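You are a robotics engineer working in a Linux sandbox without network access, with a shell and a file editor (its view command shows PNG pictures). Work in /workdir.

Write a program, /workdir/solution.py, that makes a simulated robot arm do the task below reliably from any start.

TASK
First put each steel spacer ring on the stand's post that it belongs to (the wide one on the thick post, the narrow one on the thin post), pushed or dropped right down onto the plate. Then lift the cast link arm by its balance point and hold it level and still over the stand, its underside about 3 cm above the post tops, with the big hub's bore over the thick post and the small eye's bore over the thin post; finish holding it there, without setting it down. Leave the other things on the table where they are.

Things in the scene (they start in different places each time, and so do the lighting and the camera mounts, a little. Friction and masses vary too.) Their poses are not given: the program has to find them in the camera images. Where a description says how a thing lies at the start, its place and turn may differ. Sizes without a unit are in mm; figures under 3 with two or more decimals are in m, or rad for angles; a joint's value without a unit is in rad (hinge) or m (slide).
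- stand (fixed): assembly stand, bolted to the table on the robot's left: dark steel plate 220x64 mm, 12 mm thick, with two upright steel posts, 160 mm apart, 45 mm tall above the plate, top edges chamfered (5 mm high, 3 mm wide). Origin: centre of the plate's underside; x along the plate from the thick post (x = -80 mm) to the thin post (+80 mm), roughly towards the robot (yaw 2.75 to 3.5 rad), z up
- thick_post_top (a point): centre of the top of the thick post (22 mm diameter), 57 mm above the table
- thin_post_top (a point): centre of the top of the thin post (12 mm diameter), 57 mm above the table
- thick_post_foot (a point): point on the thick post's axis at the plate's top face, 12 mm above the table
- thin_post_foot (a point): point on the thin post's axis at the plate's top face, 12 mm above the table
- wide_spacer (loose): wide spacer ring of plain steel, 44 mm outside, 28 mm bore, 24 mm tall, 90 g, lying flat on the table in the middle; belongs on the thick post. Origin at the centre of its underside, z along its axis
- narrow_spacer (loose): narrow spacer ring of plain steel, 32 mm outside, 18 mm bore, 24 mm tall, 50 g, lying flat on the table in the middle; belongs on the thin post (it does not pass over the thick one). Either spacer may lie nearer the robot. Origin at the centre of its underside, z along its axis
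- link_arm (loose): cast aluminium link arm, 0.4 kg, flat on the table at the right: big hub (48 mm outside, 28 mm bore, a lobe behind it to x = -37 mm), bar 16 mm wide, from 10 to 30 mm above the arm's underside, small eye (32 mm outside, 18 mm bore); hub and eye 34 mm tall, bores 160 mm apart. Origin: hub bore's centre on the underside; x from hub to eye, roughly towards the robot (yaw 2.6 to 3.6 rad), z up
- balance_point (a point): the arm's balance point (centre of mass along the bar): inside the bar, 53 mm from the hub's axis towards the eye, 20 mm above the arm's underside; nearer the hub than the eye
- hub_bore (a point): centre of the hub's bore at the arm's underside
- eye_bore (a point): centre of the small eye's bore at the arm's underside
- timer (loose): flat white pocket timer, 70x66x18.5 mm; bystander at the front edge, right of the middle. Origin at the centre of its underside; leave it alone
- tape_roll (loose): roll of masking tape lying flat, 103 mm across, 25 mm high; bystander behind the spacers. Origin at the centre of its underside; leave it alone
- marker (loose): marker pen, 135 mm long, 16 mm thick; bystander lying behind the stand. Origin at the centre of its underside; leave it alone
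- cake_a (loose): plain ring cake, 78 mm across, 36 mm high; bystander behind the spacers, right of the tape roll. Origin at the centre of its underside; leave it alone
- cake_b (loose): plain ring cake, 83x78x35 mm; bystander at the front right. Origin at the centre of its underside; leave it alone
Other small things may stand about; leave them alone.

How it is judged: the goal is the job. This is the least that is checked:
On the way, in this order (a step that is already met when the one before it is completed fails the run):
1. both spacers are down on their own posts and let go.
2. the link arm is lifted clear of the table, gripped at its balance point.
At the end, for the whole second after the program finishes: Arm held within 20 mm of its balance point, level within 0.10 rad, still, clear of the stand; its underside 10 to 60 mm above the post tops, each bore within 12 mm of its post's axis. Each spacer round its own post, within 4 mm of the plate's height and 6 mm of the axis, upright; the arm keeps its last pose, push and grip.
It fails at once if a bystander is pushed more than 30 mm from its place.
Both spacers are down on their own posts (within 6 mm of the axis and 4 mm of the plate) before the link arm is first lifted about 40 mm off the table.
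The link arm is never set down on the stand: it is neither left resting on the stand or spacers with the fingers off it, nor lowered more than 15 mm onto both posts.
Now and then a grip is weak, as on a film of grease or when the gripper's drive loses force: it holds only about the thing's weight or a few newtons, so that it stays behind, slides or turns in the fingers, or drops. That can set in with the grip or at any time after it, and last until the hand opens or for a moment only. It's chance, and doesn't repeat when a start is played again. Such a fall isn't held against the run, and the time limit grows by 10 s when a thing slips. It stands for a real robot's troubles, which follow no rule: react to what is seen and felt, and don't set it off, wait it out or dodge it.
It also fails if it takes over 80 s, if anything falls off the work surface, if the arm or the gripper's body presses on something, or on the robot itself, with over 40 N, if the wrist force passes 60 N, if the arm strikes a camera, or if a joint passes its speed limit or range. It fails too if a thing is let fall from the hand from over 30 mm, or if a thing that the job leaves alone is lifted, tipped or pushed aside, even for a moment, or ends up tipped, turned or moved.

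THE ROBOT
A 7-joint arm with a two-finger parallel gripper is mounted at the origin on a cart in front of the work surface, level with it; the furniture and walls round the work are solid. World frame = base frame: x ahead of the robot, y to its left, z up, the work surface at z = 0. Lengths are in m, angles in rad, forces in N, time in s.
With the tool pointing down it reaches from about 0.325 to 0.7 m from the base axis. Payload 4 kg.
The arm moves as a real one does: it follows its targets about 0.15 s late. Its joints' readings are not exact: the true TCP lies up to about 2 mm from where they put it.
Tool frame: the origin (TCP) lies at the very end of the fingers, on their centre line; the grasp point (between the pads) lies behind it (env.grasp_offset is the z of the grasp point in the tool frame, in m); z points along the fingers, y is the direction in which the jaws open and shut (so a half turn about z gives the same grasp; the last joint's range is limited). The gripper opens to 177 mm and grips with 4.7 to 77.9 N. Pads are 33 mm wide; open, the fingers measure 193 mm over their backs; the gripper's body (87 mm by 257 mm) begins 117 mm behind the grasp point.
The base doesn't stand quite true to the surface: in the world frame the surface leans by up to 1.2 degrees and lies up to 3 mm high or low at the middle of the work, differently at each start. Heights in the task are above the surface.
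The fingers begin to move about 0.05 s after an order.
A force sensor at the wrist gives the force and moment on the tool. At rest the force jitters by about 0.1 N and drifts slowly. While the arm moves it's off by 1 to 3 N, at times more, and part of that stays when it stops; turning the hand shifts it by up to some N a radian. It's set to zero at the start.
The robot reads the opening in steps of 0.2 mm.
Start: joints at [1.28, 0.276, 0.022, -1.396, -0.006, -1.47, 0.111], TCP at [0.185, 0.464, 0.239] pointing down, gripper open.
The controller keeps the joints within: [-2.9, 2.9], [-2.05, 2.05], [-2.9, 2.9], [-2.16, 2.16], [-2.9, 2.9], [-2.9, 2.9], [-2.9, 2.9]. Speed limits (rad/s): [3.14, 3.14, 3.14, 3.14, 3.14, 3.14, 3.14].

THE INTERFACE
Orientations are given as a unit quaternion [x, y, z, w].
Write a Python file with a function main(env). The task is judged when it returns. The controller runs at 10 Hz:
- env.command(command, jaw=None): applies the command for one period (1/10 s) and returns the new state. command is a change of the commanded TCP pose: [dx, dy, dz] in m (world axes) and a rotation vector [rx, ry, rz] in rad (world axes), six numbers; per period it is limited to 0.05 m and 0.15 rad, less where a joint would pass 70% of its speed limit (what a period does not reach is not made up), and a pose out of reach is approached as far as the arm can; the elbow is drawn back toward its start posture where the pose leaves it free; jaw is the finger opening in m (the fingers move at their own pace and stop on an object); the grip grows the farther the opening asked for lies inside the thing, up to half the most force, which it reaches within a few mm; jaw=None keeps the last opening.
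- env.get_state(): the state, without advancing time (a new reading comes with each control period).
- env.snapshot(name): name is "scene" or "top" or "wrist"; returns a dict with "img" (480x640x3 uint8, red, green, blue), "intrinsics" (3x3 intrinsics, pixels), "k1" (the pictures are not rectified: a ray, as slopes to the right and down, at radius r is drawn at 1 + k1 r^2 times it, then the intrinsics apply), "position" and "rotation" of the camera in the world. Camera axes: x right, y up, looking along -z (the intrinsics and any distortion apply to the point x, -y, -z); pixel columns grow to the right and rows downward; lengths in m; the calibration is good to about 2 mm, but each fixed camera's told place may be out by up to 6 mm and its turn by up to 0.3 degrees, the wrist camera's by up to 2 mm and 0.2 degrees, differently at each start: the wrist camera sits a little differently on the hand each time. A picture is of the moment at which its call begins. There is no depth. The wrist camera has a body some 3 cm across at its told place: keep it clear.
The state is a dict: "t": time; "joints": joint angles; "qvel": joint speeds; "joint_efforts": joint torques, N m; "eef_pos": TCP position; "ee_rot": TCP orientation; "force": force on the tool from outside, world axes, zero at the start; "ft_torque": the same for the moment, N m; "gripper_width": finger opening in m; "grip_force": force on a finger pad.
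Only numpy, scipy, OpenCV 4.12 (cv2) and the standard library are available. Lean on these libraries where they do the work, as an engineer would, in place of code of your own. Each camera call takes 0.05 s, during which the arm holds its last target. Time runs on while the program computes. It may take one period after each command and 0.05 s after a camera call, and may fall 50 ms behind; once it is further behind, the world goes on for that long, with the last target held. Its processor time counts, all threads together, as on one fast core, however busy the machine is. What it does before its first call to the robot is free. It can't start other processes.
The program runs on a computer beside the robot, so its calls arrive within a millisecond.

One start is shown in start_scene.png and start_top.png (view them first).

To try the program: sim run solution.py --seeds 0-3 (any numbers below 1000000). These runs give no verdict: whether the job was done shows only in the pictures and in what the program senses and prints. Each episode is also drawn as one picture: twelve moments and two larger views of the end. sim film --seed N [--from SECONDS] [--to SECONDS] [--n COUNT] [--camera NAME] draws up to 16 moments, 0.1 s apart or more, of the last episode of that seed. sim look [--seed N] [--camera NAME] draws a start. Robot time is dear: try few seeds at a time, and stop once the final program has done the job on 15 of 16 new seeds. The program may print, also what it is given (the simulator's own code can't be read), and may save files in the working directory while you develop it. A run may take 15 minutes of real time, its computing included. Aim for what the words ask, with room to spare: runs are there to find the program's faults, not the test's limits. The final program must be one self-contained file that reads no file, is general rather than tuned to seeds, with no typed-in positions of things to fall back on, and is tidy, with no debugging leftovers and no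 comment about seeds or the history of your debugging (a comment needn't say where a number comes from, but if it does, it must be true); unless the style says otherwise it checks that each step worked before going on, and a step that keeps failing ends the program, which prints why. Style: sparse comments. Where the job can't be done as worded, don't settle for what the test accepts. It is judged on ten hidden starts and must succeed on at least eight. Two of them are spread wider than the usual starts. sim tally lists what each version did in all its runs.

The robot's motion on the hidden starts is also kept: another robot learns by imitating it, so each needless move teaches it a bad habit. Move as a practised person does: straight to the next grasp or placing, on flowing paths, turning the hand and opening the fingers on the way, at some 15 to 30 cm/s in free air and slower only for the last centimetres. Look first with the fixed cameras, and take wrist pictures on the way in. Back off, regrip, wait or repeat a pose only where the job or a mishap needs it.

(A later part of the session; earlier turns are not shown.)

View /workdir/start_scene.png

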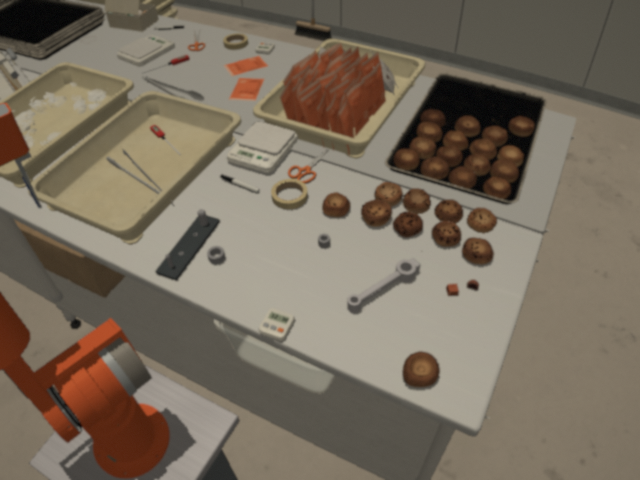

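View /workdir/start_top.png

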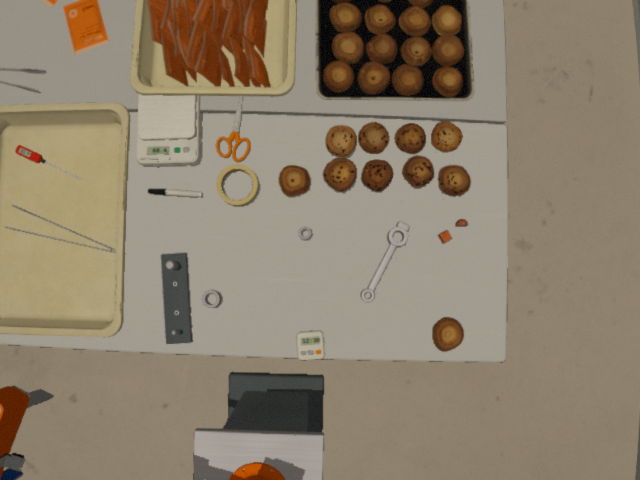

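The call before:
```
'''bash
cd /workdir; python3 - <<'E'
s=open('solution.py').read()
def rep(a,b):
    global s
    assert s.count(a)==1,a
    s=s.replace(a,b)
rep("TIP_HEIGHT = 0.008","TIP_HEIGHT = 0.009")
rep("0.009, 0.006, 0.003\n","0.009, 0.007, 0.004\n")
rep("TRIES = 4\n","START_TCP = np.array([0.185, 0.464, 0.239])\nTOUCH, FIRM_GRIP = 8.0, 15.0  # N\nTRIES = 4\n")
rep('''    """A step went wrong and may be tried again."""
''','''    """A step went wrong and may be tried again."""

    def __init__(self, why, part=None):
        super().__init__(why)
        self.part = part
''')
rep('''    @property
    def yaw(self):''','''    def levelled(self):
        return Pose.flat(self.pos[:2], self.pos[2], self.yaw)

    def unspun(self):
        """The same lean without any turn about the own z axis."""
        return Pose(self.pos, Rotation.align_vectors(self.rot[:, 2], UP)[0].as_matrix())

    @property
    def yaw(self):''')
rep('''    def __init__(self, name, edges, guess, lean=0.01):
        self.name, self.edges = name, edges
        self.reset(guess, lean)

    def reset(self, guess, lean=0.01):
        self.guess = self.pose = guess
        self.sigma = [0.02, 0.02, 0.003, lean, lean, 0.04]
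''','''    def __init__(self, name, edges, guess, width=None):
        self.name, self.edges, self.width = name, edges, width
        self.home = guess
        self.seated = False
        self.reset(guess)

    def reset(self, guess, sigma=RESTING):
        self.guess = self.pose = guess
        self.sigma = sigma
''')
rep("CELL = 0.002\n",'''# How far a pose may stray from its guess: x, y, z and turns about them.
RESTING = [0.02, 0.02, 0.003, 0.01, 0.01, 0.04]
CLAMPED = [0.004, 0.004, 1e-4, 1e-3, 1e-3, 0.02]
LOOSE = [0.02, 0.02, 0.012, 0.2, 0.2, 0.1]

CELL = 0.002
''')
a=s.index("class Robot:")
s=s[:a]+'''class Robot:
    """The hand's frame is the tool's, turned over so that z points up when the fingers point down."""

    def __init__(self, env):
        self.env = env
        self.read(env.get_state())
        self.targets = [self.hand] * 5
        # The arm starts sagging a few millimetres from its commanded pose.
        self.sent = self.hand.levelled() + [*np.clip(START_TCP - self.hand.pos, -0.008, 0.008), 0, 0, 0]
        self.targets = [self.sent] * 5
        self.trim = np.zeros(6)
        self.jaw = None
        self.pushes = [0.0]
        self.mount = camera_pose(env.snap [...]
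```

View /workdir/a.png

```text
seed 2: ran (20.71 s, 0.11 s of it while the program computed)
  peaks (forces smoothed over 0.04 s; joint_speed as a share of its limit): {'wrist_N': 7.39, 'joint_speed': 0.2}
  printed:
    Both spacers are on their posts and the link arm is held over the stand.
    /workdir/d/r4.pk t 19.4 grip 39 w 0.0158 [-0.7 -0.4 -5.4]
seed 3: ran (22.26 s, 0.36 s of it while the program computed)
  peaks (forces smoothed over 0.04 s; joint_speed as a share of its limit): {'wrist_N': 7.44, 'joint_speed': 0.26}
  printed:
    link: it slipped out of the fingers
    Both spacers are on their posts and the link arm is held over the stand.
    /workdir/d/r5.pk t 21.0 grip 39 w 0.0158 [ 0.5 -0.3 -4.4]
seed 2 drawn, picture: /workdir/pics/film_6_2.png
seed 3 drawn, picture: /workdir/pics/film_6_3.png
2 run
1.60       fit stand_edges [573.3 216.1  -1.7] [  -0.7    0.8 -177.6] 0.93 hand [ 136.9 -193.  -180.1]
        see stand [573.3 216.1  -1.8]
1.60       fit <lambda> [508.4  29.5  -4.6] [ 0.2 -0.2 -0. ] 0.89 hand [ -44.1 -272.  -182.1]
        see wide [508.5  29.4  -4.7]
2.15       fit <lambda> [552.4 -59.7  -4.3] [ 0.2 -0.2 -0. ] 0.88 hand [  24.6 -238.8 -148.4]
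        see narrow [552.5 -59.8  -4.5]
2.15       fit stand_edges [573.5 216.4  -0.6] [  -0.4    0.9 -177.6] 0.96 hand [ 180.8  -10.1 -145. ]
        see stand [573.5 216.4  -0.6]
2.15       fit <lambda> [509.4  29.1  -6.6] [ 0.2 -0.4 -0. ] 0.81 hand [  31.6 -140.4 -150.8]
        see wide [509.1  29.8  -4.9]
2.50       fit <lambda> [552.9 -60.4  -6.4] [ 0.3 -0.6 -0. ] 0.83 hand [  41.3 -155.9 -129.8]
        see narrow [552.6 -59.3  -4.2]
2.50       fit stand_edges [573.9 216.7  -0.8] [   0.     1.2 -177.6] 0.97 hand [ 159.3   95.7 -124.6]
        see stand [573.8 216.6  -0.4]
2.50       fit <lambda> [508.8  30.   -6. ] [ 0.3 -0.6 -0.1] 0.77 hand [  32.2  -55.8 -129.6]
        see wide [508.9  30.3  -4.2]
2.85       fit <lambda> [552.2 -59.7  -6.5] [ 0.4 -0.7 -0.1] 0.78 hand [  28.7  -77.5 -110.6]
        see narrow [552.4 -58.9  -3.5]
2.85       fit link_edges [ 681.5 -201.8    1. ] [ -0.4   1.  172.1] 0.84 hand [ 118.8 -247.1 -103.2]
        see link [ 681.5 -201.7    1.1]
3.20       fit <lambda> [551.7 -58.7  -5.3] [ 0.5 -0.8 -0.1] 0.77 hand [  7.5 -17.6 -90.9]
        see narrow [552.2 -58.4  -2.7]
3.20       fit link_edges [ 681.7 -201.5    1.1] [ -0.9   1.3 172.4] 0.82 hand [ 105.5 -184.   -84.7]
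        see link [ 681.7 -201.6    1.1]
4.45       fit <lambda> [548.2 -57.2  20.3] [ 0.4 -1.  11.4] 0.77 hand [ -1.6   0.5 -10.7]
4.45       fit <lambda> [548.7 -57.   22.5] [ 0.   0.3 11.4] 0.76 hand [-1.1  0.7 -8.5]
4.80       fit <lambda> [544.1 -29.9  73. ] [ 0.  -0.9 11.2] 0.78 hand [ -1.7   0.4 -11.4]
4.80       fit <lambda> [544.7 -29.6  75.9] [-0.   0.1 11.2] 0.77 hand [-1.   0.6 -8.5]
5.25       fit <lambda> [526.   67.2  88.9] [ 0.2 -1.2 11.1] 0.69 hand [-1.2  0.4 -9.3]
5.25       fit <lambda> [526.1  67.3  89.7] [ 0.  -0.  11.1] 0.69 hand [-1.1  0.5 -8.5]
5.25       fit stand_edges [574.3 216.    0.8] [   0.2    1.1 -177.5] 0.96 hand [ 74.9 137.  -97.5]
        see stand [574.2 216.4  -0.1]
5.50       fit <lambda> [514.5 120.   88.3] [ 0.5 -1.1 11. ] 0.72 hand [ -1.4   0.5 -10. ]
5.50       fit <lambda> [514.7 120.1  89.9] [-0.1  0.  10.9] 0.73 hand [-1.1  0.6 -8.5]
5.50       fit stand_edges [574.3 216.    0.2] [   0.1    0.9 -177.4] 0.81 hand [ 75.7  83.5 -98. ]
        see stand [574.2 216.1   0.1]
5.75       fit <lambda> [501.9 170.9  85.6] [ 0.5 -1.3 10.9] 0.73 hand [ -1.8   0.3 -11.4]
5.75       fit <lambda> [502.5 171.4  88.5] [-0.  -0.  10.9] 0.72 hand [-1.1  0.6 -8.5]
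5.75       fit stand_edges [574.2 215.9   0.6] [   0.     1.1 -177.5] 0.82 hand [ 77.7  30.9 -96.4]
        see stand [574.2 215.9   0.4]
7.50       fit <lambda> [495.4 210.2  10.6] [-0.  0.  0.] 0.65 hand [  0.8  -1.7 -38.2]
7.50       fit <lambda> [508.5  27.5  -5.6] [ 0.7 -0.9 -0.2] 0.90 hand [ -22.7 -183.2  -54.7]
        see wide [508.9  30.   -2.7]
7.95       fit <lambda> [508.3  28.4  -6. ] [ 0.6 -1.1 -0.2] 0.86 hand [ -15.5 -142.9 -107.9]
        see wide [508.8  30.2  -2.9]
8.30       fit <lambda> [508.5  29.7  -4.6] [ 0.6 -0.9 -0.5] 0.80 hand [   4.5  -60.9 -109.5]
        see wide [508.7  30.1  -3.1]
8.55       fit <lambda> [508.6  30.1  -4.8] [ 0.5 -1.  -0.8] 0.81 hand [  0.7 -20.7 -95. ]
        see wide [508.8  30.2  -3.3]
9.80       fit <lambda> [506.3  31.5  22.3] [-0.2 -0.6 -5.8] 0.76 hand [-0.5  0.5 -9.8]
9.80       fit <lambda> [506.4  31.5  23.1] [-0.1  0.5 -5.8] 0.76 hand [-0.5  0.5 -9. ]
10.35       fit <lambda> [554.7  89.6  92. ] [ 0.3 -0.5 -6. ] 0.78 hand [-0.5  0.6 -9.3]
10.35       fit <lambda> [554.7  89.5  92.3] [-0.1  0.1 -6. ] 0.78 hand [-0.5  0.5 -9. ]
10.35       fit stand_edges [574.7 216.8  -1.9] [   0.1    1.1 -177.4] 0.99 hand [   6.3  129.3 -103. ]
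        see stand [574.4 216.    0.2]
10.70       fit <lambda> [605.7 154.3  91.9] [ 0.5 -0.3 -6. ] 0.78 hand [ -0.7   0.4 -10.3]
10.70       fit <lambda> [606.  154.3  93.2] [-0.1  0.1 -6. ] 0.78 hand [-0.4  0.5 -9. ]
10.70       fit stand_edges [574.3 215.9  -0.8] [   0.2    1.3 -177.4] 0.87 hand [ -38.2   58.6 -103. ]
        see stand [574.2 216.   -0.3]
10.95       fit <lambda> [638.8 199.4  87.4] [ 1.  -1.5 -5.7] 0.69 hand [-0.2  0.6 -9.4]
10.95       fit <lambda> [638.7 199.3  87.8] [ 0.1 -0.1 -5.7] 0.69 hand [-0.3  0.5 -9. ]
12.60       fit <lambda> [654.2 219.7  13.4] [0. 0. 0.] 0.64 hand [  1.3   0.6 -37.3]
13.95       fit link_edges [ 681.8 -203.1   -1.5] [ -1.    1.6 172.7] 0.76 hand [  61.2 -150.4 -106.2]
        see link [ 681.9 -202.1    0.5]
14.20       fit link_edges [ 681.8 -202.9   -1.8] [ -1.1   1.4 172.4] 0.64 hand [  59.5  -93.8 -108.4]
        see link [ 681.8 -202.3    0.1]
14.55       fit link_edges [ 681.8 -202.1    0.7] [ -1.    1.2 172.8] 0.66 hand [ 54.3 -21.2 -90.3]
        see link [ 681.9 -202.3    0. ]
16.45       fit link_edges [ 679.2 -199.4    0.8] [ -0.2   0.1 172.6] 0.59 hand [  78.     2.3 -123.2]
16.45       fit link_edges [ 680.2 -198.9    9.9] [ -1.2   4.  172.7] 0.64 hand [  79.1    2.9 -114. ]
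16.45       fit link_edges [ 678.3 -200.1    0.7] [ -0.1   0.4 172.4] 0.56 hand [  77.3    1.5 -123.2]
16.45       fit link_edges [ 679.7 -199.     7. ] [ -1.3   2.9 172.6] 0.67 hand [  78.5    2.7 -117. ]
16.45       fit link_edges [ 677.8 -198.9   14.2] [ -0.1  -0.1 172.5] 0.52 hand [  76.6    2.6 -109.7]
16.45       fit link_edges [ 677.5 -199.    12.4] [ -0.1  -0.7 172.4] 0.53 hand [  76.4    2.5 -111.6]
16.45       fit link_edges [ 677.1 -197.6   31.8] [  0.1   0.5 173. ] 0.52 hand [ 75.8   3.8 -92.2]
16.45       fit link_edges [ 674.7 -199.6   13.9] [  1.9  -5.3 172.2] 0.56 hand [  73.7    1.5 -110. ]
16.45       fit link_edges [ 678.9 -199.     1.1] [ -0.2   0.5 172.8] 0.61 hand [  77.7    2.7 -122.8]
        see link [ 678.9 -199.     1.1]
17.21       fit link_edges [ 679.1 -199.1    1.9] [ -0.3   0.9 172.7] 0.67 hand [  83.4    4.3 -126.8]
        see link [ 679.1 -199.1    1.9]
17.66       fit link_edges [ 679.3 -199.4    5.9] [ -0.4   0.8 172.6] 0.64 hand [ 59.5   1.4 -89.2]
        see link [ 679.3 -199.5    3.4]
18.91       fit link_edges [ 674.  -196.6   23. ] [ -0.3  -0.2 172.6] 0.72 hand [ 51.7   1.  -11.5]
18.91       fit link_edges [ 673.9 -196.6   25.3] [  0.   -0.7 172.5] 0.69 hand [51.6  1.  -9.3]
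19.66       fit link_edges [671.7 -59.6  85.8] [ -0.2   0.8 175.3] 0.71 hand [ 51.8   1.  -11.2]
19.66       fit link_edges [671.6 -59.6  87.7] [ -0.    0.  175.3] 0.68 hand [51.6  1.  -9.3]
20.21       fit link_edges [662.3  81.2  85. ] [ -0.6   0.7 179.9] 0.71 hand [ 51.8   1.1 -11.5]
20.21       fit link_edges [662.1  81.3  87.2] [ -0.1   0.  179.9] 0.68 hand [51.6  1.1 -9.3]
20.96       fit link_edges [653.4 217.   83.3] [   0.1    0.8 -177.4] 0.68 hand [ 51.8   0.4 -12.9]
20.96       fit link_edges [653.2 217.5  86.9] [  -0.     0.1 -177.4] 0.67 hand [51.5  0.9 -9.3]
0.31 [182.9 464.6 234.8] v  4 yaw 1.19 w 173.1 g 0.0 [-0.1 -0.2 -0.7] [-0.8 -0.5 -1.6]
0.41 [183.5 462.8 234.4] v 12 yaw 1.20 w 155.8 g 0.0 [-2.2  1.3 -1.1] [11.7 19.1 -1. ]
0.51 [190.5 454.8 233.5] v 19 yaw 1.20 w 136.1 g 0.0 [-0.2  0.  -0.5] [6.  4.3 1. ]
0.61 [200.8 441.1 230.8] v 26 yaw 1.19 w 116.0 g 0.0 [-0.8  0.7 -0.8] [ 5.1  4.4 -0.2]
0.71 [214.1 422.4 226.1] v 28 yaw 1.18 w 96.1 g 0.0 [0.3 0.6 0.8] [3.2 2.6 0.5]
0.81 [229.  401.1 220.6] v 28 yaw 1.16 w 76.2 g 0.0 [ 0.2 -0.   1.2] [ 1.   1.8 -0.5]
0.91 [244.2 379.2 214.7] v 28 yaw 1.14 w 56.7 g 0.0 [ 1.1 -0.9 -0.5] [-0.7  2.  -0.1]
1.01 [259.4 357.  208.7] v 28 yaw 1.12 w 50.7 g 0.0 [-0.1  0.2  0.3] [-0.8  1.  -0.1]
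1.11 [274.6 334.8 202.7] v 28 yaw 1.08 w 50.1 g 0.0 [ 0.  -0.2  0.7] [ 0.  -1.5 -0.7]
1.26 [296.  304.  195.5] v 28 yaw 1.03 w 50.1 g 0.0 [ 0.1 -1.9 -0.5] [-9.5 -4.4 -0.4]
1.26       fit stand_edges [508.5 186.7   1.1] [ -0.2   0.2 161.3] 0.90 hand [ -21.2 -275.8 -201.9]
        see stand [508.5 186.7   1.1]
1.36 [305.1 290.2 190.2] v 28 yaw 1.01 w 50.1 g 0.0 [-2.5  1.3 -1.9] [15.6 19.4  1.5]
1.46 [319.7 269.2 184.9] v 28 yaw 0.96 w 50.1 g 0.0 [ 0.5  0.2 -2. ] [-3.3  0.9  0. ]
1.56 [335.  247.4 180. ] v 28 yaw 0.92 w 50.1 g 0.0 [-0.1  0.8 -0.9] [-0.5  0.7 -0.7]
1.66 [350.2 225.4 174.2] v 28 yaw 0.87 w 50.1 g 0.0 [-0.7 -0.6 -0.9] [-2.2  0.3 -1.2]
1.81 [369.8 194.1 167. ] v 28 yaw 0.81 w 50.1 g 0.0 [ 0.7 -1.  -0.6] [-10.9  -3.8  -1.1]
1.81       fit stand_edges [507.5 188.7   4.4] [ -0.3  -0.1 161.2] 0.83 hand [  72.2 -144.1 -170.1]
        see stand [507.5 188.6   4.3]
1.91 [379.8 179.8 161.2] v 28 yaw 0.78 w 50.1 g 0.0 [-1.8  0.6  1.4] [11.9  8.   0. ]
2.01 [393.8 157.6 154.3] v 28 yaw 0.73 w 50.1 g 0.0 [-2.1  0.4 -1.5] [-1.9  3.2 -1.7]
2.11 [408.5 135.7 148.1] v 28 yaw 0.68 w 50.1 g 0.0 [ 0.2 -0.8 -1.6] [-0.5 -0.7 -0.9]
2.21 [424.  113.9 142.1] v 28 yaw 0.64 w 50.1 g 0.0 [-0.3  1.  -0.9] [-1.  -0.  -0.8]
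2.36 [442.   83.9 134.8] v 28 yaw 0.58 w 50.1 g 0.0 [-0.6 -0.1  0.1] [-0.5  1.8 -1.5]
2.36       fit <lambda> [557.6 -88.4  -4.5] [ 0.2  0.1 -0. ] 0.90 hand [ -13.  -242.4 -146.1]
        see narrow [557.6 -88.5  -4.5]
2.36       fit stand_edges [508.2 189.3   3.9] [ -0.3  -0.1 161.3] 0.96 hand [ 112.7   10.1 -138.1]
        see stand [507.8 189.3   5.2]
2.36       fit <lambda> [636.  -59.9  -2.8] [ 0.1  0.1 -0. ] 0.88 hand [  67.  -266.2 -144.3]
        see wide [636.  -60.   -2.9]
2.46 [454.   68.1 129.4] v 30 yaw 0.55 w 50.1 g 0.0 [-1.1 -1.  -0.7] [-1.1 -1.3 -0.4]
2.56 [469.1  45.5 122.2] v 28 yaw 0.52 w 50.1 g 0.0 [-0.3 -0.2  0.2] [ 1.4 -1.1 -0.8]
2.71 [485.3  12.5 113.5] v 28 yaw 0.47 w 50.1 g 0.0 [-0.7  0.1 -0.3] [-1.9  1.4 -0.6]
2.71       fit <lambda> [557.4 -88.5  -6.5] [ 0.1  0.  -0. ] 0.83 hand [  10.5 -160.4 -128.4]
        see narrow [556.9 -86.   -1.7]
2.71       fit <lambda> [636.5 -59.8  -4.8] [-0.1  0.1  0. ] 0.87 hand [  93.5 -174.6 -126.6]
        see wide [635.  -57.8  -0.5]
2.81 [497.2  -2.5 108.2] v 20 yaw 0.45 w 50.1 g 0.0 [-1.3 -0.4 -2.1] [-0.6 -0.8  0.9]
2.91 [511.4 -20.9 104.5] v 22 yaw 0.43 w 50.1 g 0.0 [-1.1  0.3 -1.5] [-1.4 -0.5 -1.3]
3.06 [526.5 -45.5 101.4] v 24 yaw 0.41 w 50.1 g 0.0 [-1.1 -1.1  0.3] [-5.1 -0.  -2.4]
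3.06       fit <lambda> [556.9 -85.3  -2.4] [-0.  -0.1 -0. ] 0.81 hand [  14.2  -77.5 -106.9]
        see narrow [556.9 -84.5   0.1]
3.06       fit <lambda> [635.8 -57.4  -2.9] [-0.3  0.1  0. ] 0.88 hand [  97.6  -85.4 -107.4]
        see wide [634.9 -56.5   1. ]
3.16 [535.9 -56.7  96.3] v 18 yaw 0.41 w 50.1 g 0.0 [0.1 0.4 0.6] [ 9.8 -3.1 -1.3]
3.26 [545.2 -70.3  87.1] v 18 yaw 0.40 w 50.1 g 0.0 [-0.5 -1.2 -0.4] [-3.9 -4.2 -1.1]
3.41 [552.8 -81.4  69.2] v 22 yaw 0.40 w 50.1 g 0.0 [-0.8 -0.4  0.5] [-3.   2.7 -0.9]
3.41       fit <lambda> [556.  -84.4  -4. ] [ 0.  -0.2 -0.1] 0.85 hand [  4.3 -17.2 -91.1]
        see narrow [556.9 -83.5   1.3]
3.51 [558.6 -83.2  54.1] v 16 yaw 0.40 w 50.1 g 0.0 [ 1.1 -0.4  0.2] [-3.9 -9.3 -0.3]
3.61 [558.7 -83.2  37.6] v  9 yaw 0.40 w 50.1 g 0.0 [-0.6 -0.7 -1. ] [-0.8  1.4 -0.5]
3.71 [558.7 -82.4  25.7] v  6 yaw 0.40 w 50.1 g 0.0 [-0.4 -0.9 -0.7] [-1.7 -0.8 -0.6]
3.81 [558.5 -81.   17.4] v  3 yaw 0.40 w 50.1 g 0.0 [-0.5  0.7 -0.4] [ 3.7 -2.3 -1.3]
3.91 [557.9 -82.   12.5] v  0 yaw 0.40 w 50.1 g 0.0 [-0.4 -0.1 -0.4] [-2.3 -2.1 -1.4]
4.01 [557.8 -82.5  10.7] v  0 yaw 0.40 w 45.6 g 0.0 [ 0.1 -0.3 -0.4] [-1.6 -1.2 -0.6]
4.11 [557.4 -82.9   9.5] v  0 yaw 0.40 w 30.4 g 39.0 [-0.1 -0.3  3.9] [17.7  1.5  0.1]
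4.21 [557.4 -83.    9.5] v  4 yaw 0.40 w 30.4 g 39.0 [-0.3  0.2  4.8] [20.3 -0.2 -0.3]
4.31 [557.1 -83.1  10.8] v 12 yaw 0.40 w 30.4 g 38.9 [ 0.9 -0.5 -1.6] [  0.3 -12.4  -0.8]
4.41 [553.1 -82.8  19.2] v 20 yaw 0.40 w 30.4 g 38.9 [-1.4 -0.6 -2.7] [-3.1  3.3  0.4]
4.51 [553.5 -82.   36.6] v 25 yaw 0.40 w 30.4 g 38.9 [-1.8 -0.1 -0.6] [-2.3 -2.  -1.1]
4.66 [553.1 -77.8  63.8] v 21 yaw 0.39 w 30.4 g 38.9 [ 0.1 -0.7 -0.7] [-3.9 -5.6 -1.1]
4.66       fit <lambda> [551.5 -82.5  25.3] [ 0.3 -0.4 22.7] 0.82 hand [ -2.    0.2 -11.4]
4.66       fit <lambda> [552.2 -82.1  28.4] [ 0.2  0.4 22.7] 0.82 hand [-1.1  0.4 -8.3]
4.76 [549.1 -71.7  79. ] v 20 yaw 0.39 w 30.4 g 38.9 [ 0.1 -2.3 -0.5] [-21.3   0.5  -1. ]
4.86 [546.7 -55.8  93.6] v 24 yaw 0.39 w 30.4 g 38.9 [ 1.7 -1.2 -0.8] [ -6.8 -15.4  -1.7]
4.96 [539.7 -35.6 101.9] v 28 yaw 0.39 w 30.4 g 38.9 [-0.9 -1.4 -1. ] [-5.8 -1.6 -1.1]
5.11 [524.5  -2.9 105.3] v 28 yaw 0.40 w 30.4 g 38.9 [-0.1 -2.  -2. ] [-9.  -0.6 -0.5]
5.11       fit <lambda> [537.4 -36.3  89.2] [-0.  -0.7 22.5] 0.81 hand [ -2.5   0.2 -12.8]
5.11       fit <lambda> [538.5 -35.6  93.6] [-0.1 -0.3 22.5] 0.79 hand [-1.2  0.5 -8.3]
5.11       fit stand_edges [508.2 193.6   0.4] [ -0.5   0.5 161.1] 0.93 hand [  58.2  224.  -101.3]
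        see stand [507.9 190.    6.5]
5.21 [517.5  14.5 105.8] v 28 yaw 0.39 w 30.4 g 38.9 [ 0.1 -2.6 -2. ] [-16.9  -6.8  -1.5]
5.31 [507.5  40.3 105.9] v 28 yaw 0.39 w 30.4 g 38.9 [-0.6 -0.1 -2.8] [-3.3 -0.7 -1.4]
5.41 [497.   67.4 106.2] v 28 yaw 0.39 w 30.4 g 38.9 [-1.4  0.6 -1.2] [-4.2  0.3 -0.6]
5.56 [483.7  99.4 106.4] v 28 yaw 0.39 w 30.4 g 38.9 [-1.3 -0.2 -0.7] [-6.7 -2.  -0.1]
5.56       fit <lambda> [494.6  66.5  93.1] [-0.5 -0.3 22.6] 0.81 hand [ -2.6   0.1 -13. ]
5.56       fit <lambda> [495.7  67.4  97.9] [ 0.  -0.1 22.6] 0.81 hand [-1.1  0.5 -8.3]
5.56       fit stand_edges [507.2 191.5   4.1] [ -0.3   0.1 161.4] 0.90 hand [  57.   110.7 -102.2]
        see stand [507.3 190.6   6.7]
5.66 [475.5 117.6 106.5] v 28 yaw 0.39 w 30.4 g 38.9 [-0.5 -2.3 -1.9] [-17.4  -2.7  -0.5]
5.76 [465.1 143.7 106.6] v 28 yaw 0.39 w 30.4 g 38.9 [ 0.5 -1.6 -0.3] [-2.2 -1.3 -0.5]
5.91 [451.4 176.5 105.4] v 23 yaw 0.39 w 30.4 g 38.9 [-0.1 -2.2 -0.2] [-8.2 -2.2 -0.3]
5.91       fit <lambda> [462.7 142.8  93.3] [-0.2 -0.5 22.2] 0.79 hand [ -2.6   0.1 -13.2]
5.91       fit <lambda> [463.9 143.7  98.3] [ 0.  -0.1 22.2] 0.80 hand [-1.1  0.4 -8.3]
5.91       fit stand_edges [506.9 191.3   4. ] [ -0.4   0.1 161.4] 0.96 hand [  56.5   28.3 -102.7]
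        see stand [507.  191.2   5.4]
6.01 [444.7 192.7 102.6] v 16 yaw 0.39 w 30.4 g 38.9 [-0.7 -0.8 -1.3] [-0.8  1.7 -0.3]
6.16 [437.  211.8  95.5] v 10 yaw 0.39 w 30.4 g 38.9 [-0.4  0.2 -0.3] [ 4.2  1.6 -0.6]
6.16       fit <lambda> [442.2 191.7  89.2] [ 0.3 -0.6 22.2] 0.73 hand [ -2.7   0.1 -13.4]
6.16       fit <lambda> [443.5 192.5  94.3] [ 0.  -0.2 22.2] 0.72 hand [-1.2  0.3 -8.3]
6.16       fit stand_edges [507.1 190.9   3.7] [ -0.6  -0.4 161.3] 0.97 hand [ 56.8 -25.2 -99.1]
        see stand [506.9 191.1   5. ]
6.26 [434.6 215.7  87.2] v  7 yaw 0.39 w 30.4 g 38.9 [-0.5 -1.  -0.9] [ 4.1  1.4 -0.6]
6.36 [433.5 216.8  78.6] v  7 yaw 0.40 w 30.4 g 38.9 [-0.9  0.2 -1.2] [0.1 0.6 0.3]
6.46 [433.2 216.8  70.7] v  7 yaw 0.40 w 30.4 g 38.9 [-0.4 -0.1 -0.8] [-0.4 -1.2 -1.6]
6.56 [433.1 216.7  63.2] v  7 yaw 0.40 w 30.4 g 38.9 [ 0.2 -0.7 -1.3] [-0.5  0.7 -0.7]
6.66 [433.2 216.6  56.1] v  7 yaw 0.40 w 30.4 g 38.9 [-0.8 -0.9 -1.4] [-1.   1.1 -0.7]
6.76 [433.2 216.5  49. ] v  7 yaw 0.40 w 30.4 g 38.9 [ 0.5 -0.3 -1. ] [-0.  -1.2  0.3]
6.86 [433.1 216.6  42. ] v  7 yaw 0.40 w 30.4 g 38.9 [ 0.  -0.3 -0.6] [-0.8  1.3 -1.4]
6.96 [432.8 216.7  35.3] v  4 yaw 0.40 w 30.4 g 38.9 [-0.3 -0.3 -1.1] [-0.6  0.7 -1.2]
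7.06 [432.7 216.8  30.8] v  0 yaw 0.40 w 30.4 g 38.9 [-0.4 -0.5 -1.4] [-0.9  0.6 -0.3]
7.16 [432.8 216.9  29.3] v  0 yaw 0.40 w 34.9 g 0.0 [-0.4 -0.5 -0.4] [-2.  -0.8 -0.1]
7.26 [432.9 217.   29. ] v  0 yaw 0.40 w 47.5 g 0.0 [-0.6 -0.5 -0.3] [-1.5 -1.7 -1.5]
7.36 [432.9 217.1  28.9] v  4 yaw 0.40 w 49.6 g 0.0 [-0.6 -0.3 -0.3] [ 0.1 -0.6 -1.8]
7.46 [430.8 216.   29.5] v 11 yaw 0.40 w 49.9 g 0.0 [-0.6 -0.8 -2.1] [-3.5  3.  -1.2]
7.56 [429.  215.2  38.3] v 19 yaw 0.40 w 50.1 g 0.0 [-0.2 -0.8 -1.3] [-2.3  3.4  0. ]
7.66 [431.2 217.   54.3] v 18 yaw 0.40 w 50.1 g 0.0 [ 1.8 -0.1 -1.3] [  7.2 -15.4  -0.6]
7.81 [432.2 217.2  75.8] v 15 yaw 0.40 w 50.1 g 0.0 [-1.7 -0.1 -0.6] [ 6.   5.  -1.2]
7.81       fit <lambda> [432.1 214.3  16.9] [0. 0. 0.] 0.66 hand [  0.   -2.8 -37.4]
7.91 [435.8 212.6  87.3] v 18 yaw 0.40 w 54.4 g 0.0 [-1.9 -0.3 -0.2] [ 7.6  4.2 -0.3]
8.01 [444.5 202.6  97.8] v 25 yaw 0.40 w 61.0 g 0.0 [-1.1  0.7  0.9] [ 8.7  5.4 -0.8]
8.11 [457.9 185.2 106.4] v 27 yaw 0.40 w 61.8 g 0.0 [ 0.4 -0.   2.5] [ 1.9  5.  -0.6]
8.21 [473.8 164.5 110.1] v 27 yaw 0.39 w 62.1 g 0.0 [-1.2 -0.5 -0.4] [ 0.  -0.7 -0.5]
8.31 [489.8 142.8 111.1] v 27 yaw 0.39 w 62.1 g 0.0 [-0.6  0.3 -1.1] [-0.7 -0.3 -1. ]
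8.46 [509.5 111.7 111.5] v 27 yaw 0.37 w 62.1 g 0.0 [ 1.1 -2.7 -0.2] [-18.4  -3.8  -0.2]
8.46       fit <lambda> [634.9 -59.5  -1.7] [0.2 0.1 0. ] 0.85 hand [  57.8 -242.  -113.3]
        see wide [634.1 -57.    1.7]
8.56 [521.6  97.7 111.4] v 27 yaw 0.37 w 62.1 g 0.0 [-0.5  1.2 -1.4] [15.1  4.1 -0.1]
8.66 [537.8  76.2 111.7] v 27 yaw 0.35 w 62.1 g 0.0 [ 0.2  0.4 -1.2] [ 2.1 -0.3 -0.5]
8.76 [554.1  53.2 112.1] v 27 yaw 0.34 w 62.1 g 0.0 [ 0.4 -0.4 -1.1] [-2.9 -2.2 -0.3]
8.91 [573.2  22.3 112.3] v 27 yaw 0.32 w 62.1 g 0.0 [-1.  -1.9  0.3] [-17.4   1.6  -0.5]
8.91       fit <lambda> [634.4 -58.2  -1.7] [ 0.2 -0.  -1.1] 0.83 hand [  38.1 -131.7 -114.2]
        see wide [634.3 -56.6   1.9]
9.01 [586.1   9.2 112. ] v 27 yaw 0.32 w 62.1 g 0.0 [-1.8  1.4  0.1] [12.8 -0.  -0.1]
9.16 [605.5 -20.6 109.7] v 22 yaw 0.31 w 62.1 g 0.0 [-0.4 -3.6 -0.3] [-26.6   0.8  -2. ]
9.16       fit <lambda> [634.3 -56.7   0.5] [-0.1 -0.2 -8.3] 0.85 hand [  25.   -77.8 -111.5]
        see wide [634.4 -56.3   2.1]
9.26 [615.2 -31.6 103.9] v 19 yaw 0.31 w 62.1 g 0.0 [-0.1 -0.4 -0.5] [-2.6 -1.4 -1.5]
9.36 [624.8 -42.6  92.3] v 20 yaw 0.30 w 62.1 g 0.0 [ 0.1 -0.4  1.1] [-4.5 -4.2 -2.5]
9.51 [631.5 -55.5  72. ] v 23 yaw 0.30 w 62.1 g 0.0 [-1.2 -2.4  0.1] [-12.9   1.5  -0.3]
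9.51       fit <lambda> [633.2 -56.1  -2.5] [-0.2 -0.4 -9. ] 0.83 hand [  3.9 -15.3 -94.8]
        see wide [634.1 -55.4   2.6]
9.61 [636.7 -56.   56.1] v 16 yaw 0.30 w 62.1 g 0.0 [ 0.9 -1.6 -0.9] [ -2.3 -13.1   1.1]
9.71 [636.6 -55.2  39.4] v  9 yaw 0.30 w 62.1 g 0.0 [ 0.5 -1.5 -1.2] [-2.   0.3 -1.3]
9.81 [636.4 -53.4  27.4] v  7 yaw 0.30 w 62.1 g 0.0 [-0.3 -0.1 -1.5] [ 7.2 -0.8 -1.4]
9.91 [635.7 -53.9  19. ] v  4 yaw 0.30 w 62.1 g 0.0 [-0.4 -1.1 -1.1] [-0.5  0.7 -0.5]
10.01 [635.2 -54.4  13.9] v  0 yaw 0.30 w 62.1 g 0.0 [-0.8 -0.3 -0.5] [-2.  -0.4 -1.3]
10.11 [635.  -54.7  12.1] v  0 yaw 0.30 w 57.6 g 0.0 [-0.3 -0.6 -0.8] [-1.2 -0.4 -0.9]
10.21 [634.9 -55.   11.7] v  0 yaw 0.30 w 43.2 g 39.0 [-0.5 -0.3  0.4] [ 2.8  3.4 -0.8]
10.31 [634.9 -55.   11.6] v  4 yaw 0.30 w 43.2 g 39.0 [-0.4 -0.1  3.5] [8.1 2.7 0.4]
10.41 [634.1 -54.9  11.7] v 11 yaw 0.30 w 43.2 g 38.9 [ 0.9 -0.8 -1.9] [ -3.5 -18.6  -1.3]
10.51 [628.9 -54.6  18.3] v 19 yaw 0.30 w 43.2 g 38.9 [-2.1 -0.3 -2.9] [-1.4 18.  -1.8]
10.61 [632.2 -54.1  35.9] v 24 yaw 0.30 w 43.2 g 38.9 [-0.1 -1.1 -2.4] [-3.4 -0.5 -0.8]
10.76 [632.4 -50.2  62.6] v 21 yaw 0.29 w 43.2 g 38.9 [ 0.3 -0.4 -2. ] [-3.8 -6.7 -1.3]
10.76       fit <lambda> [629.7 -54.6  22.5] [ 1.   0.3 17. ] 0.89 hand [ -2.4   0.2 -13.4]
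10.76       fit <lambda> [631.  -54.1  26.8] [ 0.1  0.3 17. ] 0.85 hand [-1.1  0.3 -9.1]
10.86 [629.9 -44.6  77.8] v 20 yaw 0.29 w 43.2 g 38.9 [-0.8 -3.3 -0.4] [-27.7  -0.6  -0.2]
10.96 [627.8 -28.3  91.6] v 23 yaw 0.29 w 43.2 g 38.9 [-0.  -1.5 -0.1] [-7.6 -2.8 -0.1]
11.06 [625.8  -7.2 101.6] v 27 yaw 0.29 w 43.2 g 38.9 [-0.6 -1.2  0.5] [-5.6 -0.3 -0.9]
11.16 [620.6  17.6 105.3] v 27 yaw 0.29 w 43.2 g 38.9 [-0.2 -0.2 -0.8] [-3.1 -2.5  0.1]
11.31 [611.   53.3 106.2] v 27 yaw 0.30 w 43.2 g 38.9 [-0.9 -0.8 -1.4] [ 1.4 -0.  -1.1]
11.31       fit <lambda> [618.5  17.3  92.7] [ 0.4 -0.6 16.8] 0.89 hand [ -2.2   0.3 -12.6]
11.31       fit <lambda> [619.5  17.7  96.2] [-0.  -0.3 16.9] 0.87 hand [-1.1  0.4 -9.1]
11.31       fit stand_edges [507.3 192.1   2.5] [ -0.4   0.5 161.3] 0.98 hand [ -58.4  199.9 -102.4]
        see stand [507.5 191.2   5. ]
11.41 [607.2  70.6 106.4] v 27 yaw 0.29 w 43.2 g 38.9 [ 0.3 -3.3 -0.6] [-27.   -3.4  -2.5]
11.56 [599.8 106.8 106.1] v 27 yaw 0.30 w 43.2 g 38.9 [ 0.3  0.1 -1.2] [ 9.9 -4.7 -1.2]
11.56       fit <lambda> [605.   70.3  93.8] [ 0.7 -0.3 16.7] 0.89 hand [ -2.2   0.3 -12.6]
11.56       fit <lambda> [606.   70.6  97.3] [-0.1 -0.1 16.7] 0.88 hand [-1.2  0.4 -9.1]
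11.56       fit stand_edges [507.6 191.2   4.4] [ -0.4   0.4 161.3] 0.98 hand [ -60.8  144.2 -101.7]
        see stand [507.5 191.1   5. ]
11.66 [595.9 123.8 104.6] v 21 yaw 0.29 w 43.2 g 38.9 [ 0.1 -1.5 -1.5] [-15.1  -6.8   0.2]
11.81 [589.6 153.  100.8] v 14 yaw 0.30 w 43.2 g 38.9 [-0.   1.  -0.5] [19.2 -0.9 -0.7]
11.81       fit <lambda> [593.7 123.4  91.9] [ 0.6 -0.4 16.6] 0.86 hand [ -2.2   0.3 -12.7]
11.81       fit <lambda> [594.7 123.8  95.5] [-0.  -0.1 16.6] 0.85 hand [-1.2  0.4 -9.1]
11.81       fit stand_edges [507.8 191.    5.9] [ -0.4   0.3 161.4] 0.85 hand [-65.3  89.7 -98.5]
        see stand [507.5 190.9   5.8]
11.91 [587.6 160.8  95.4] v  8 yaw 0.30 w 43.2 g 38.9 [-0.1  0.5 -0.8] [ 8.  -2.1 -0.9]
12.01 [586.  164.8  87. ] v  7 yaw 0.30 w 43.2 g 38.9 [-0.6 -0.3 -1. ] [ 3.2  1.1 -0.2]
12.11 [585.5 165.7  78.9] v  7 yaw 0.30 w 43.2 g 38.9 [-0.6 -0.2 -1.8] [-0.3 -0.9 -1. ]
12.21 [585.3 166.   71.4] v  7 yaw 0.30 w 43.2 g 38.9 [ 0.2 -1.  -1.4] [-0.9  0.3 -0.6]
12.31 [585.1 166.3  64.1] v  7 yaw 0.30 w 43.2 g 38.9 [-0.  -0.5 -1.3] [-2.6 -1.2 -0.8]
12.41 [585.  166.6  57.1] v  7 yaw 0.30 w 43.2 g 38.9 [-0.5 -0.2 -1. ] [-1.8 -1.5 -0.7]
12.51 [584.9 166.8  50.1] v  7 yaw 0.30 w 43.2 g 38.9 [ 0.  -1.1 -1.4] [-0.9 -1.3  0.1]
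12.61 [585.  166.4  43.3] v  7 yaw 0.30 w 43.2 g 38.9 [-0.5 -1.1 -1.5] [-1.5 -0.7  0.3]
12.71 [584.9 166.1  36.8] v  4 yaw 0.30 w 43.2 g 38.9 [-0.4 -0.8 -1.1] [-1.2  0.1 -0.1]
12.81 [584.8 166.   32.3] v  0 yaw 0.30 w 43.2 g 38.9 [-0.6 -0.2 -1.4] [-2.2 -0.3 -1.5]
12.91 [585.  166.   30.9] v  0 yaw 0.30 w 47.5 g 0.0 [-0.6 -0.4 -0.6] [-1.8 -1.5 -1.4]
13.01 [585.3 166.   30.8] v  0 yaw 0.30 w 59.7 g 0.0 [-0.5 -0.5 -0.5] [-0.6 -0.6 -0.7]
13.11 [585.3 166.   30.8] v  4 yaw 0.30 w 61.6 g 0.0 [-0.3 -0.6 -0.3] [ 0.2 -2.  -1.5]
13.21 [583.4 165.2  30.9] v 11 yaw 0.30 w 62.1 g 0.0 [-0.7 -0.8 -1.8] [-1.6  1.  -1.2]
13.31 [581.9 164.3  38.7] v 19 yaw 0.30 w 62.1 g 0.0 [-0.5  0.3 -1.9] [-3.4  1.7 -1.6]
13.41 [583.7 165.1  55.5] v 18 yaw 0.30 w 62.1 g 0.0 [-0.4 -0.2 -1. ] [ 3.1 -4.  -0.7]
13.56 [584.2 163.3  77.5] v 15 yaw 0.30 w 62.1 g 0.0 [-0.3  0.5 -0.6] [ 7.5 -2.4 -0.1]
13.56       fit <lambda> [582.4 164.6  17.8] [-0. -0.  0.] 0.70 hand [ -1.2  -0.  -37.7]
13.66 [583.5 156.8  89. ] v 19 yaw 0.30 w 57.6 g 0.0 [-0.   0.1 -0.2] [ 7.8 -0.9 -1.7]
13.76 [583.1 144.8 100. ] v 26 yaw 0.30 w 40.7 g 0.0 [-1.1  0.4 -1.2] [11.   6.6 -1.2]
13.86 [582.8 123.3 108.1] v 27 yaw 0.28 w 34.9 g 0.0 [-0.1 -0.4 -0.9] [ 4.3 -3.2 -0.5]
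13.96 [578.9  96.2 110.7] v 27 yaw 0.26 w 34.0 g 0.0 [-0.8  0.2  0.4] [-1.1  2.5  0.5]
14.06 [575.7  69.  111.5] v 27 yaw 0.23 w 34.0 g 0.0 [-0.3 -0.6  0.1] [-0.5  0.4 -1.5]
14.21 [571.7  31.5 111.7] v 27 yaw 0.17 w 34.0 g 0.0 [-1.1 -2.2 -0.3] [-18.3  -0.4  -0.8]
14.31 [569.4  15.6 110.9] v 27 yaw 0.14 w 34.0 g 0.0 [ 0.1  3.3 -1.4] [26.   2.6 -0.9]
14.41 [566.8 -11.  111. ] v 27 yaw 0.09 w 34.0 g 0.0 [-0.2 -1.2 -0.9] [-2.6 -0.1 -0.9]
14.51 [564. -38. 111.] v 27 yaw 0.04 w 34.0 g 0.0 [-0.7 -0.9 -1.4] [-0.4 -2.1 -1.1]
14.61 [560.6 -65.1 111.7] v 27 yaw -0.02 w 34.0 g 0.0 [-0.6  0.  -0.8] [-1.6 -2.7 -0.4]
14.76 [ 555.1 -102.1  112.4] v 27 yaw -0.10 w 34.0 g 0.0 [-1.4 -1.2  0.5] [-14.9   2.8   0.6]
14.86 [ 553.7 -119.1  112. ] v 27 yaw -0.13 w 34.0 g 0.0 [-0.2  2.  -0.7] [17.3 -4.9  0.2]
14.96 [ 551.8 -146.1  112.1] v 27 yaw -0.19 w 34.0 g 0.0 [-2.1 -1.6 -0. ] [-3.  -0.7 -1.8]
15.06 [ 548.9 -173.1  112.1] v 27 yaw -0.24 w 34.0 g 0.0 [-1.2 -1.   0.1] [-2.1 -1.1 -0.8]
15.21 [ 544.  -209.9  112.2] v 27 yaw -0.30 w 34.0 g 0.0 [-0.5  0.5 -0.9] [-4.7  2.  -0.4]
15.21       fit link_edges [ 577.7 -341.1   -4. ] [ -0.3   0.  157.6] 0.64 hand [  66.9 -156.7 -116.1]
        see link [ 577.7 -341.1   -4.1]
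15.31 [ 542.5 -228.2  111.7] v 30 yaw -0.32 w 34.0 g 0.0 [-0.6  1.6  0.8] [17.3 -8.4 -1. ]
15.41 [ 539.3 -256.2  108.9] v 25 yaw -0.35 w 34.0 g 0.0 [-0.6 -0.7  0.6] [-3.1 -1.1 -2.1]
15.56 [ 529.2 -290.5  101.3] v 20 yaw -0.39 w 34.0 g 0.0 [-2.4 -2.2  0.8] [-19.7   8.   -1.4]
15.56       fit link_edges [ 578.1 -340.6   -5. ] [ -0.5   0.  157.8] 0.67 hand [  65.   -65.8 -114.2]
        see link [ 578.3 -340.    -2.3]
15.66 [ 530.4 -300.3   91.2] v 18 yaw -0.39 w 34.0 g 0.0 [-0.3 -0.1  0.3] [-4.2 -1.7 -0.9]
15.81 [ 532.7 -314.9   73.9] v 23 yaw -0.39 w 34.0 g 0.0 [-0.8 -0.1  1.9] [-8.1 -2.1 -0.8]
15.81       fit link_edges [ 579.5 -338.3    2.5] [ -0.2  -0.  156.8] 0.69 hand [ 59.9 -16.6 -88.7]
        see link [ 579.3 -338.3    2.7]
15.91 [ 531.4 -319.6   56.9] v 16 yaw -0.40 w 34.0 g 0.0 [-0.6  0.1 -0.7] [-6.6  1.9 -1.5]
16.01 [ 531.8 -319.2   40.2] v 11 yaw -0.40 w 34.0 g 0.0 [-0.9 -1.1 -1. ] [-2.7  0.9 -0.4]
16.11 [ 532.4 -317.7   27.5] v  7 yaw -0.40 w 34.0 g 0.0 [-1.8 -0.4 -1.1] [-3.7 -0.5 -1.1]
16.21 [ 533.  -315.6   18.8] v  4 yaw -0.40 w 34.0 g 0.0 [-0.2 -0.1 -1.3] [ 0.7 -4.3 -0. ]
16.31 [ 532.1 -316.3   13.8] v  0 yaw -0.40 w 34.0 g 0.0 [-0.7 -0.2 -0.5] [-3.4 -0.3 -1.3]
16.41 [ 531.7 -316.7   12.2] v  0 yaw -0.41 w 29.7 g 0.0 [-0.7 -0.5 -0.6] [-2.  -0.6  0.5]
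16.51 [ 531.2 -317.5   11.7] v  0 yaw -0.40 w 15.8 g 38.9 [-0.2  0.   1.7] [ 17.5 -12.1  -0.6]
16.61 [ 531.2 -317.5   11.6] v  4 yaw -0.40 w 15.8 g 38.9 [-1.2 -0.4  6.9] [ 7.3 -6.8  1.5]
16.71 [ 531.  -317.2   11.8] v 11 yaw -0.40 w 15.8 g 38.8 [ 0.5 -1.8 -5.1] [-22.4 -31.3  -1.7]
16.81 [ 526.  -313.3   17.7] v 19 yaw -0.41 w 15.8 g 38.8 [-1.3 -0.5 -7.6] [ 2.9 -1.7 -0.5]
16.91 [ 527.6 -313.8   35.2] v 24 yaw -0.41 w 15.8 g 38.8 [-0.9 -1.7 -3.6] [-7.1  0.2 -0.3]
17.06 [ 529.3 -310.    62. ] v 20 yaw -0.41 w 15.8 g 38.8 [ 0.4 -0.5 -5.1] [-14.  -14.2  -1.3]
17.06       fit link_edges [ 575.8 -333.7   22.6] [ -0.6  -0.9 156.7] 0.68 hand [ 52.2   0.7 -12. ]
17.06       fit link_edges [ 576.4 -333.7   25.7] [ -0.1  -0.6 156.7] 0.69 hand [52.8  0.9 -9. ]
17.16 [ 527.6 -303.    76.6] v 20 yaw -0.41 w 15.8 g 38.8 [-3.7 -3.1 -4.9] [-44.5  20.3  -0.5]
17.26 [ 531.4 -287.6   91.4] v 24 yaw -0.41 w 15.8 g 38.8 [-0.8 -0.7 -3.5] [-12.1   2.9  -0.8]
17.36 [ 533.4 -265.    99.1] v 27 yaw -0.41 w 15.8 g 38.8 [-0.2  0.2 -4.6] [-12.  -10.7  -0.9]
17.46 [ 531.9 -238.   101.7] v 27 yaw -0.41 w 15.8 g 38.8 [-1.3 -0.8 -6.2] [-3.3  2.5 -1.8]
17.56 [ 532.  -209.8  102.4] v 27 yaw -0.40 w 15.8 g 38.8 [-0.1 -0.1 -4.7] [-4.9 -0.9 -0.7]
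17.66 [ 533.1 -180.8  102.6] v 27 yaw -0.39 w 15.8 g 38.8 [-1.6 -0.3 -4.9] [ 8.8 -4.5  0.2]
17.76 [ 533.5 -154.1  102.7] v 27 yaw -0.39 w 15.8 g 38.8 [-1.7 -1.5 -6.5] [-4.  -1.8 -0.7]
17.86 [ 533.6 -126.6  102.7] v 27 yaw -0.38 w 15.8 g 38.8 [-1.6  0.4 -4.1] [-0.5 -1.3 -1.7]
17.96 [533.6 -99.2 102.8] v 27 yaw -0.38 w 15.8 g 38.8 [-1.2 -0.7 -5.2] [-0.5 -0.2 -0.6]
18.11 [533.6 -64.6 102.8] v 27 yaw -0.37 w 15.8 g 38.8 [-0.5 -0.5 -5.2] [-11.9  -2.   -1. ]
18.11       fit link_edges [ 582.2 -117.9   89.2] [ -0.8  -0.6 158.4] 0.83 hand [ 52.1   0.5 -13.6]
18.11       fit link_edges [ 582.8 -117.9   93.8] [ -0.1   0.  158.4] 0.78 hand [52.6  0.7 -9. ]
18.21 [533.1 -45.9 102.9] v 28 yaw -0.37 w 15.8 g 38.8 [-0.2 -3.6 -5.5] [-42.4   0.5  -0.8]
18.31 [533.3 -18.6 102.8] v 27 yaw -0.36 w 15.8 g 38.8 [-0.  -0.1 -4.7] [-3.7 -2.5 -1.8]
18.41 [533.8  10.6 102.9] v 27 yaw -0.35 w 15.8 g 38.8 [-0.9  0.  -5.2] [-0.4 -0.8 -1. ]
18.51 [533.4  38.  102.6] v 27 yaw -0.34 w 15.8 g 38.8 [ 0.2  0.7 -6.2] [-1.6 -3.  -0.1]
18.66 [532.6  72.6 103.6] v 27 yaw -0.34 w 15.8 g 38.8 [-0.7 -1.5 -4.4] [-8.8 -1.   0.2]
18.66       fit link_edges [582.7  20.9  89.4] [ -0.9  -0.4 160.2] 0.77 hand [ 52.1   0.5 -13.3]
18.66       fit link_edges [583.2  20.9  93.7] [ -0.1   0.  160.2] 0.79 hand [52.6  0.7 -9. ]
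18.76 [532.8  91.1 104.2] v 27 yaw -0.34 w 15.8 g 38.8 [-0.1 -1.9 -5.1] [-32.6  -6.9  -0.1]
18.86 [532.1 117.6 104.2] v 24 yaw -0.34 w 15.8 g 38.8 [-0.3  0.2 -5.7] [ 0.4  0.4 -1. ]
18.96 [532.4 145.4 104.1] v 16 yaw -0.33 w 15.8 g 38.8 [-1.2  2.5 -5.4] [25.8 10.  -0.3]
19.06 [532.7 163.7 104.3] v  9 yaw -0.33 w 15.8 g 38.8 [-1.5  0.7 -5.1] [17.4  3.7 -1.7]
19.16 [532.8 174.9 103.6] v  4 yaw -0.32 w 15.8 g 38.8 [-1.   1.1 -4.7] [14.4 -1.5 -2.9]
19.26 [533.  179.9 102.7] v  0 yaw -0.32 w 15.8 g 38.8 [-0.9 -0.2 -5. ] [ 5.9 -1.  -1.3]
19.41 [533.2 182.  101.8] v  0 yaw -0.32 w 15.8 g 38.8 [-0.7 -0.4 -5.4] [-0.5 -1.5 -0.9]
19.41       fit link_edges [582.6 163.8  87.8] [ -1.2  -0.  161.4] 0.78 hand [ 52.1   0.5 -15. ]
19.41       fit link_edges [583.2 163.9  93.8] [ -0.1   0.1 161.4] 0.65 hand [52.6  0.8 -9. ]
```

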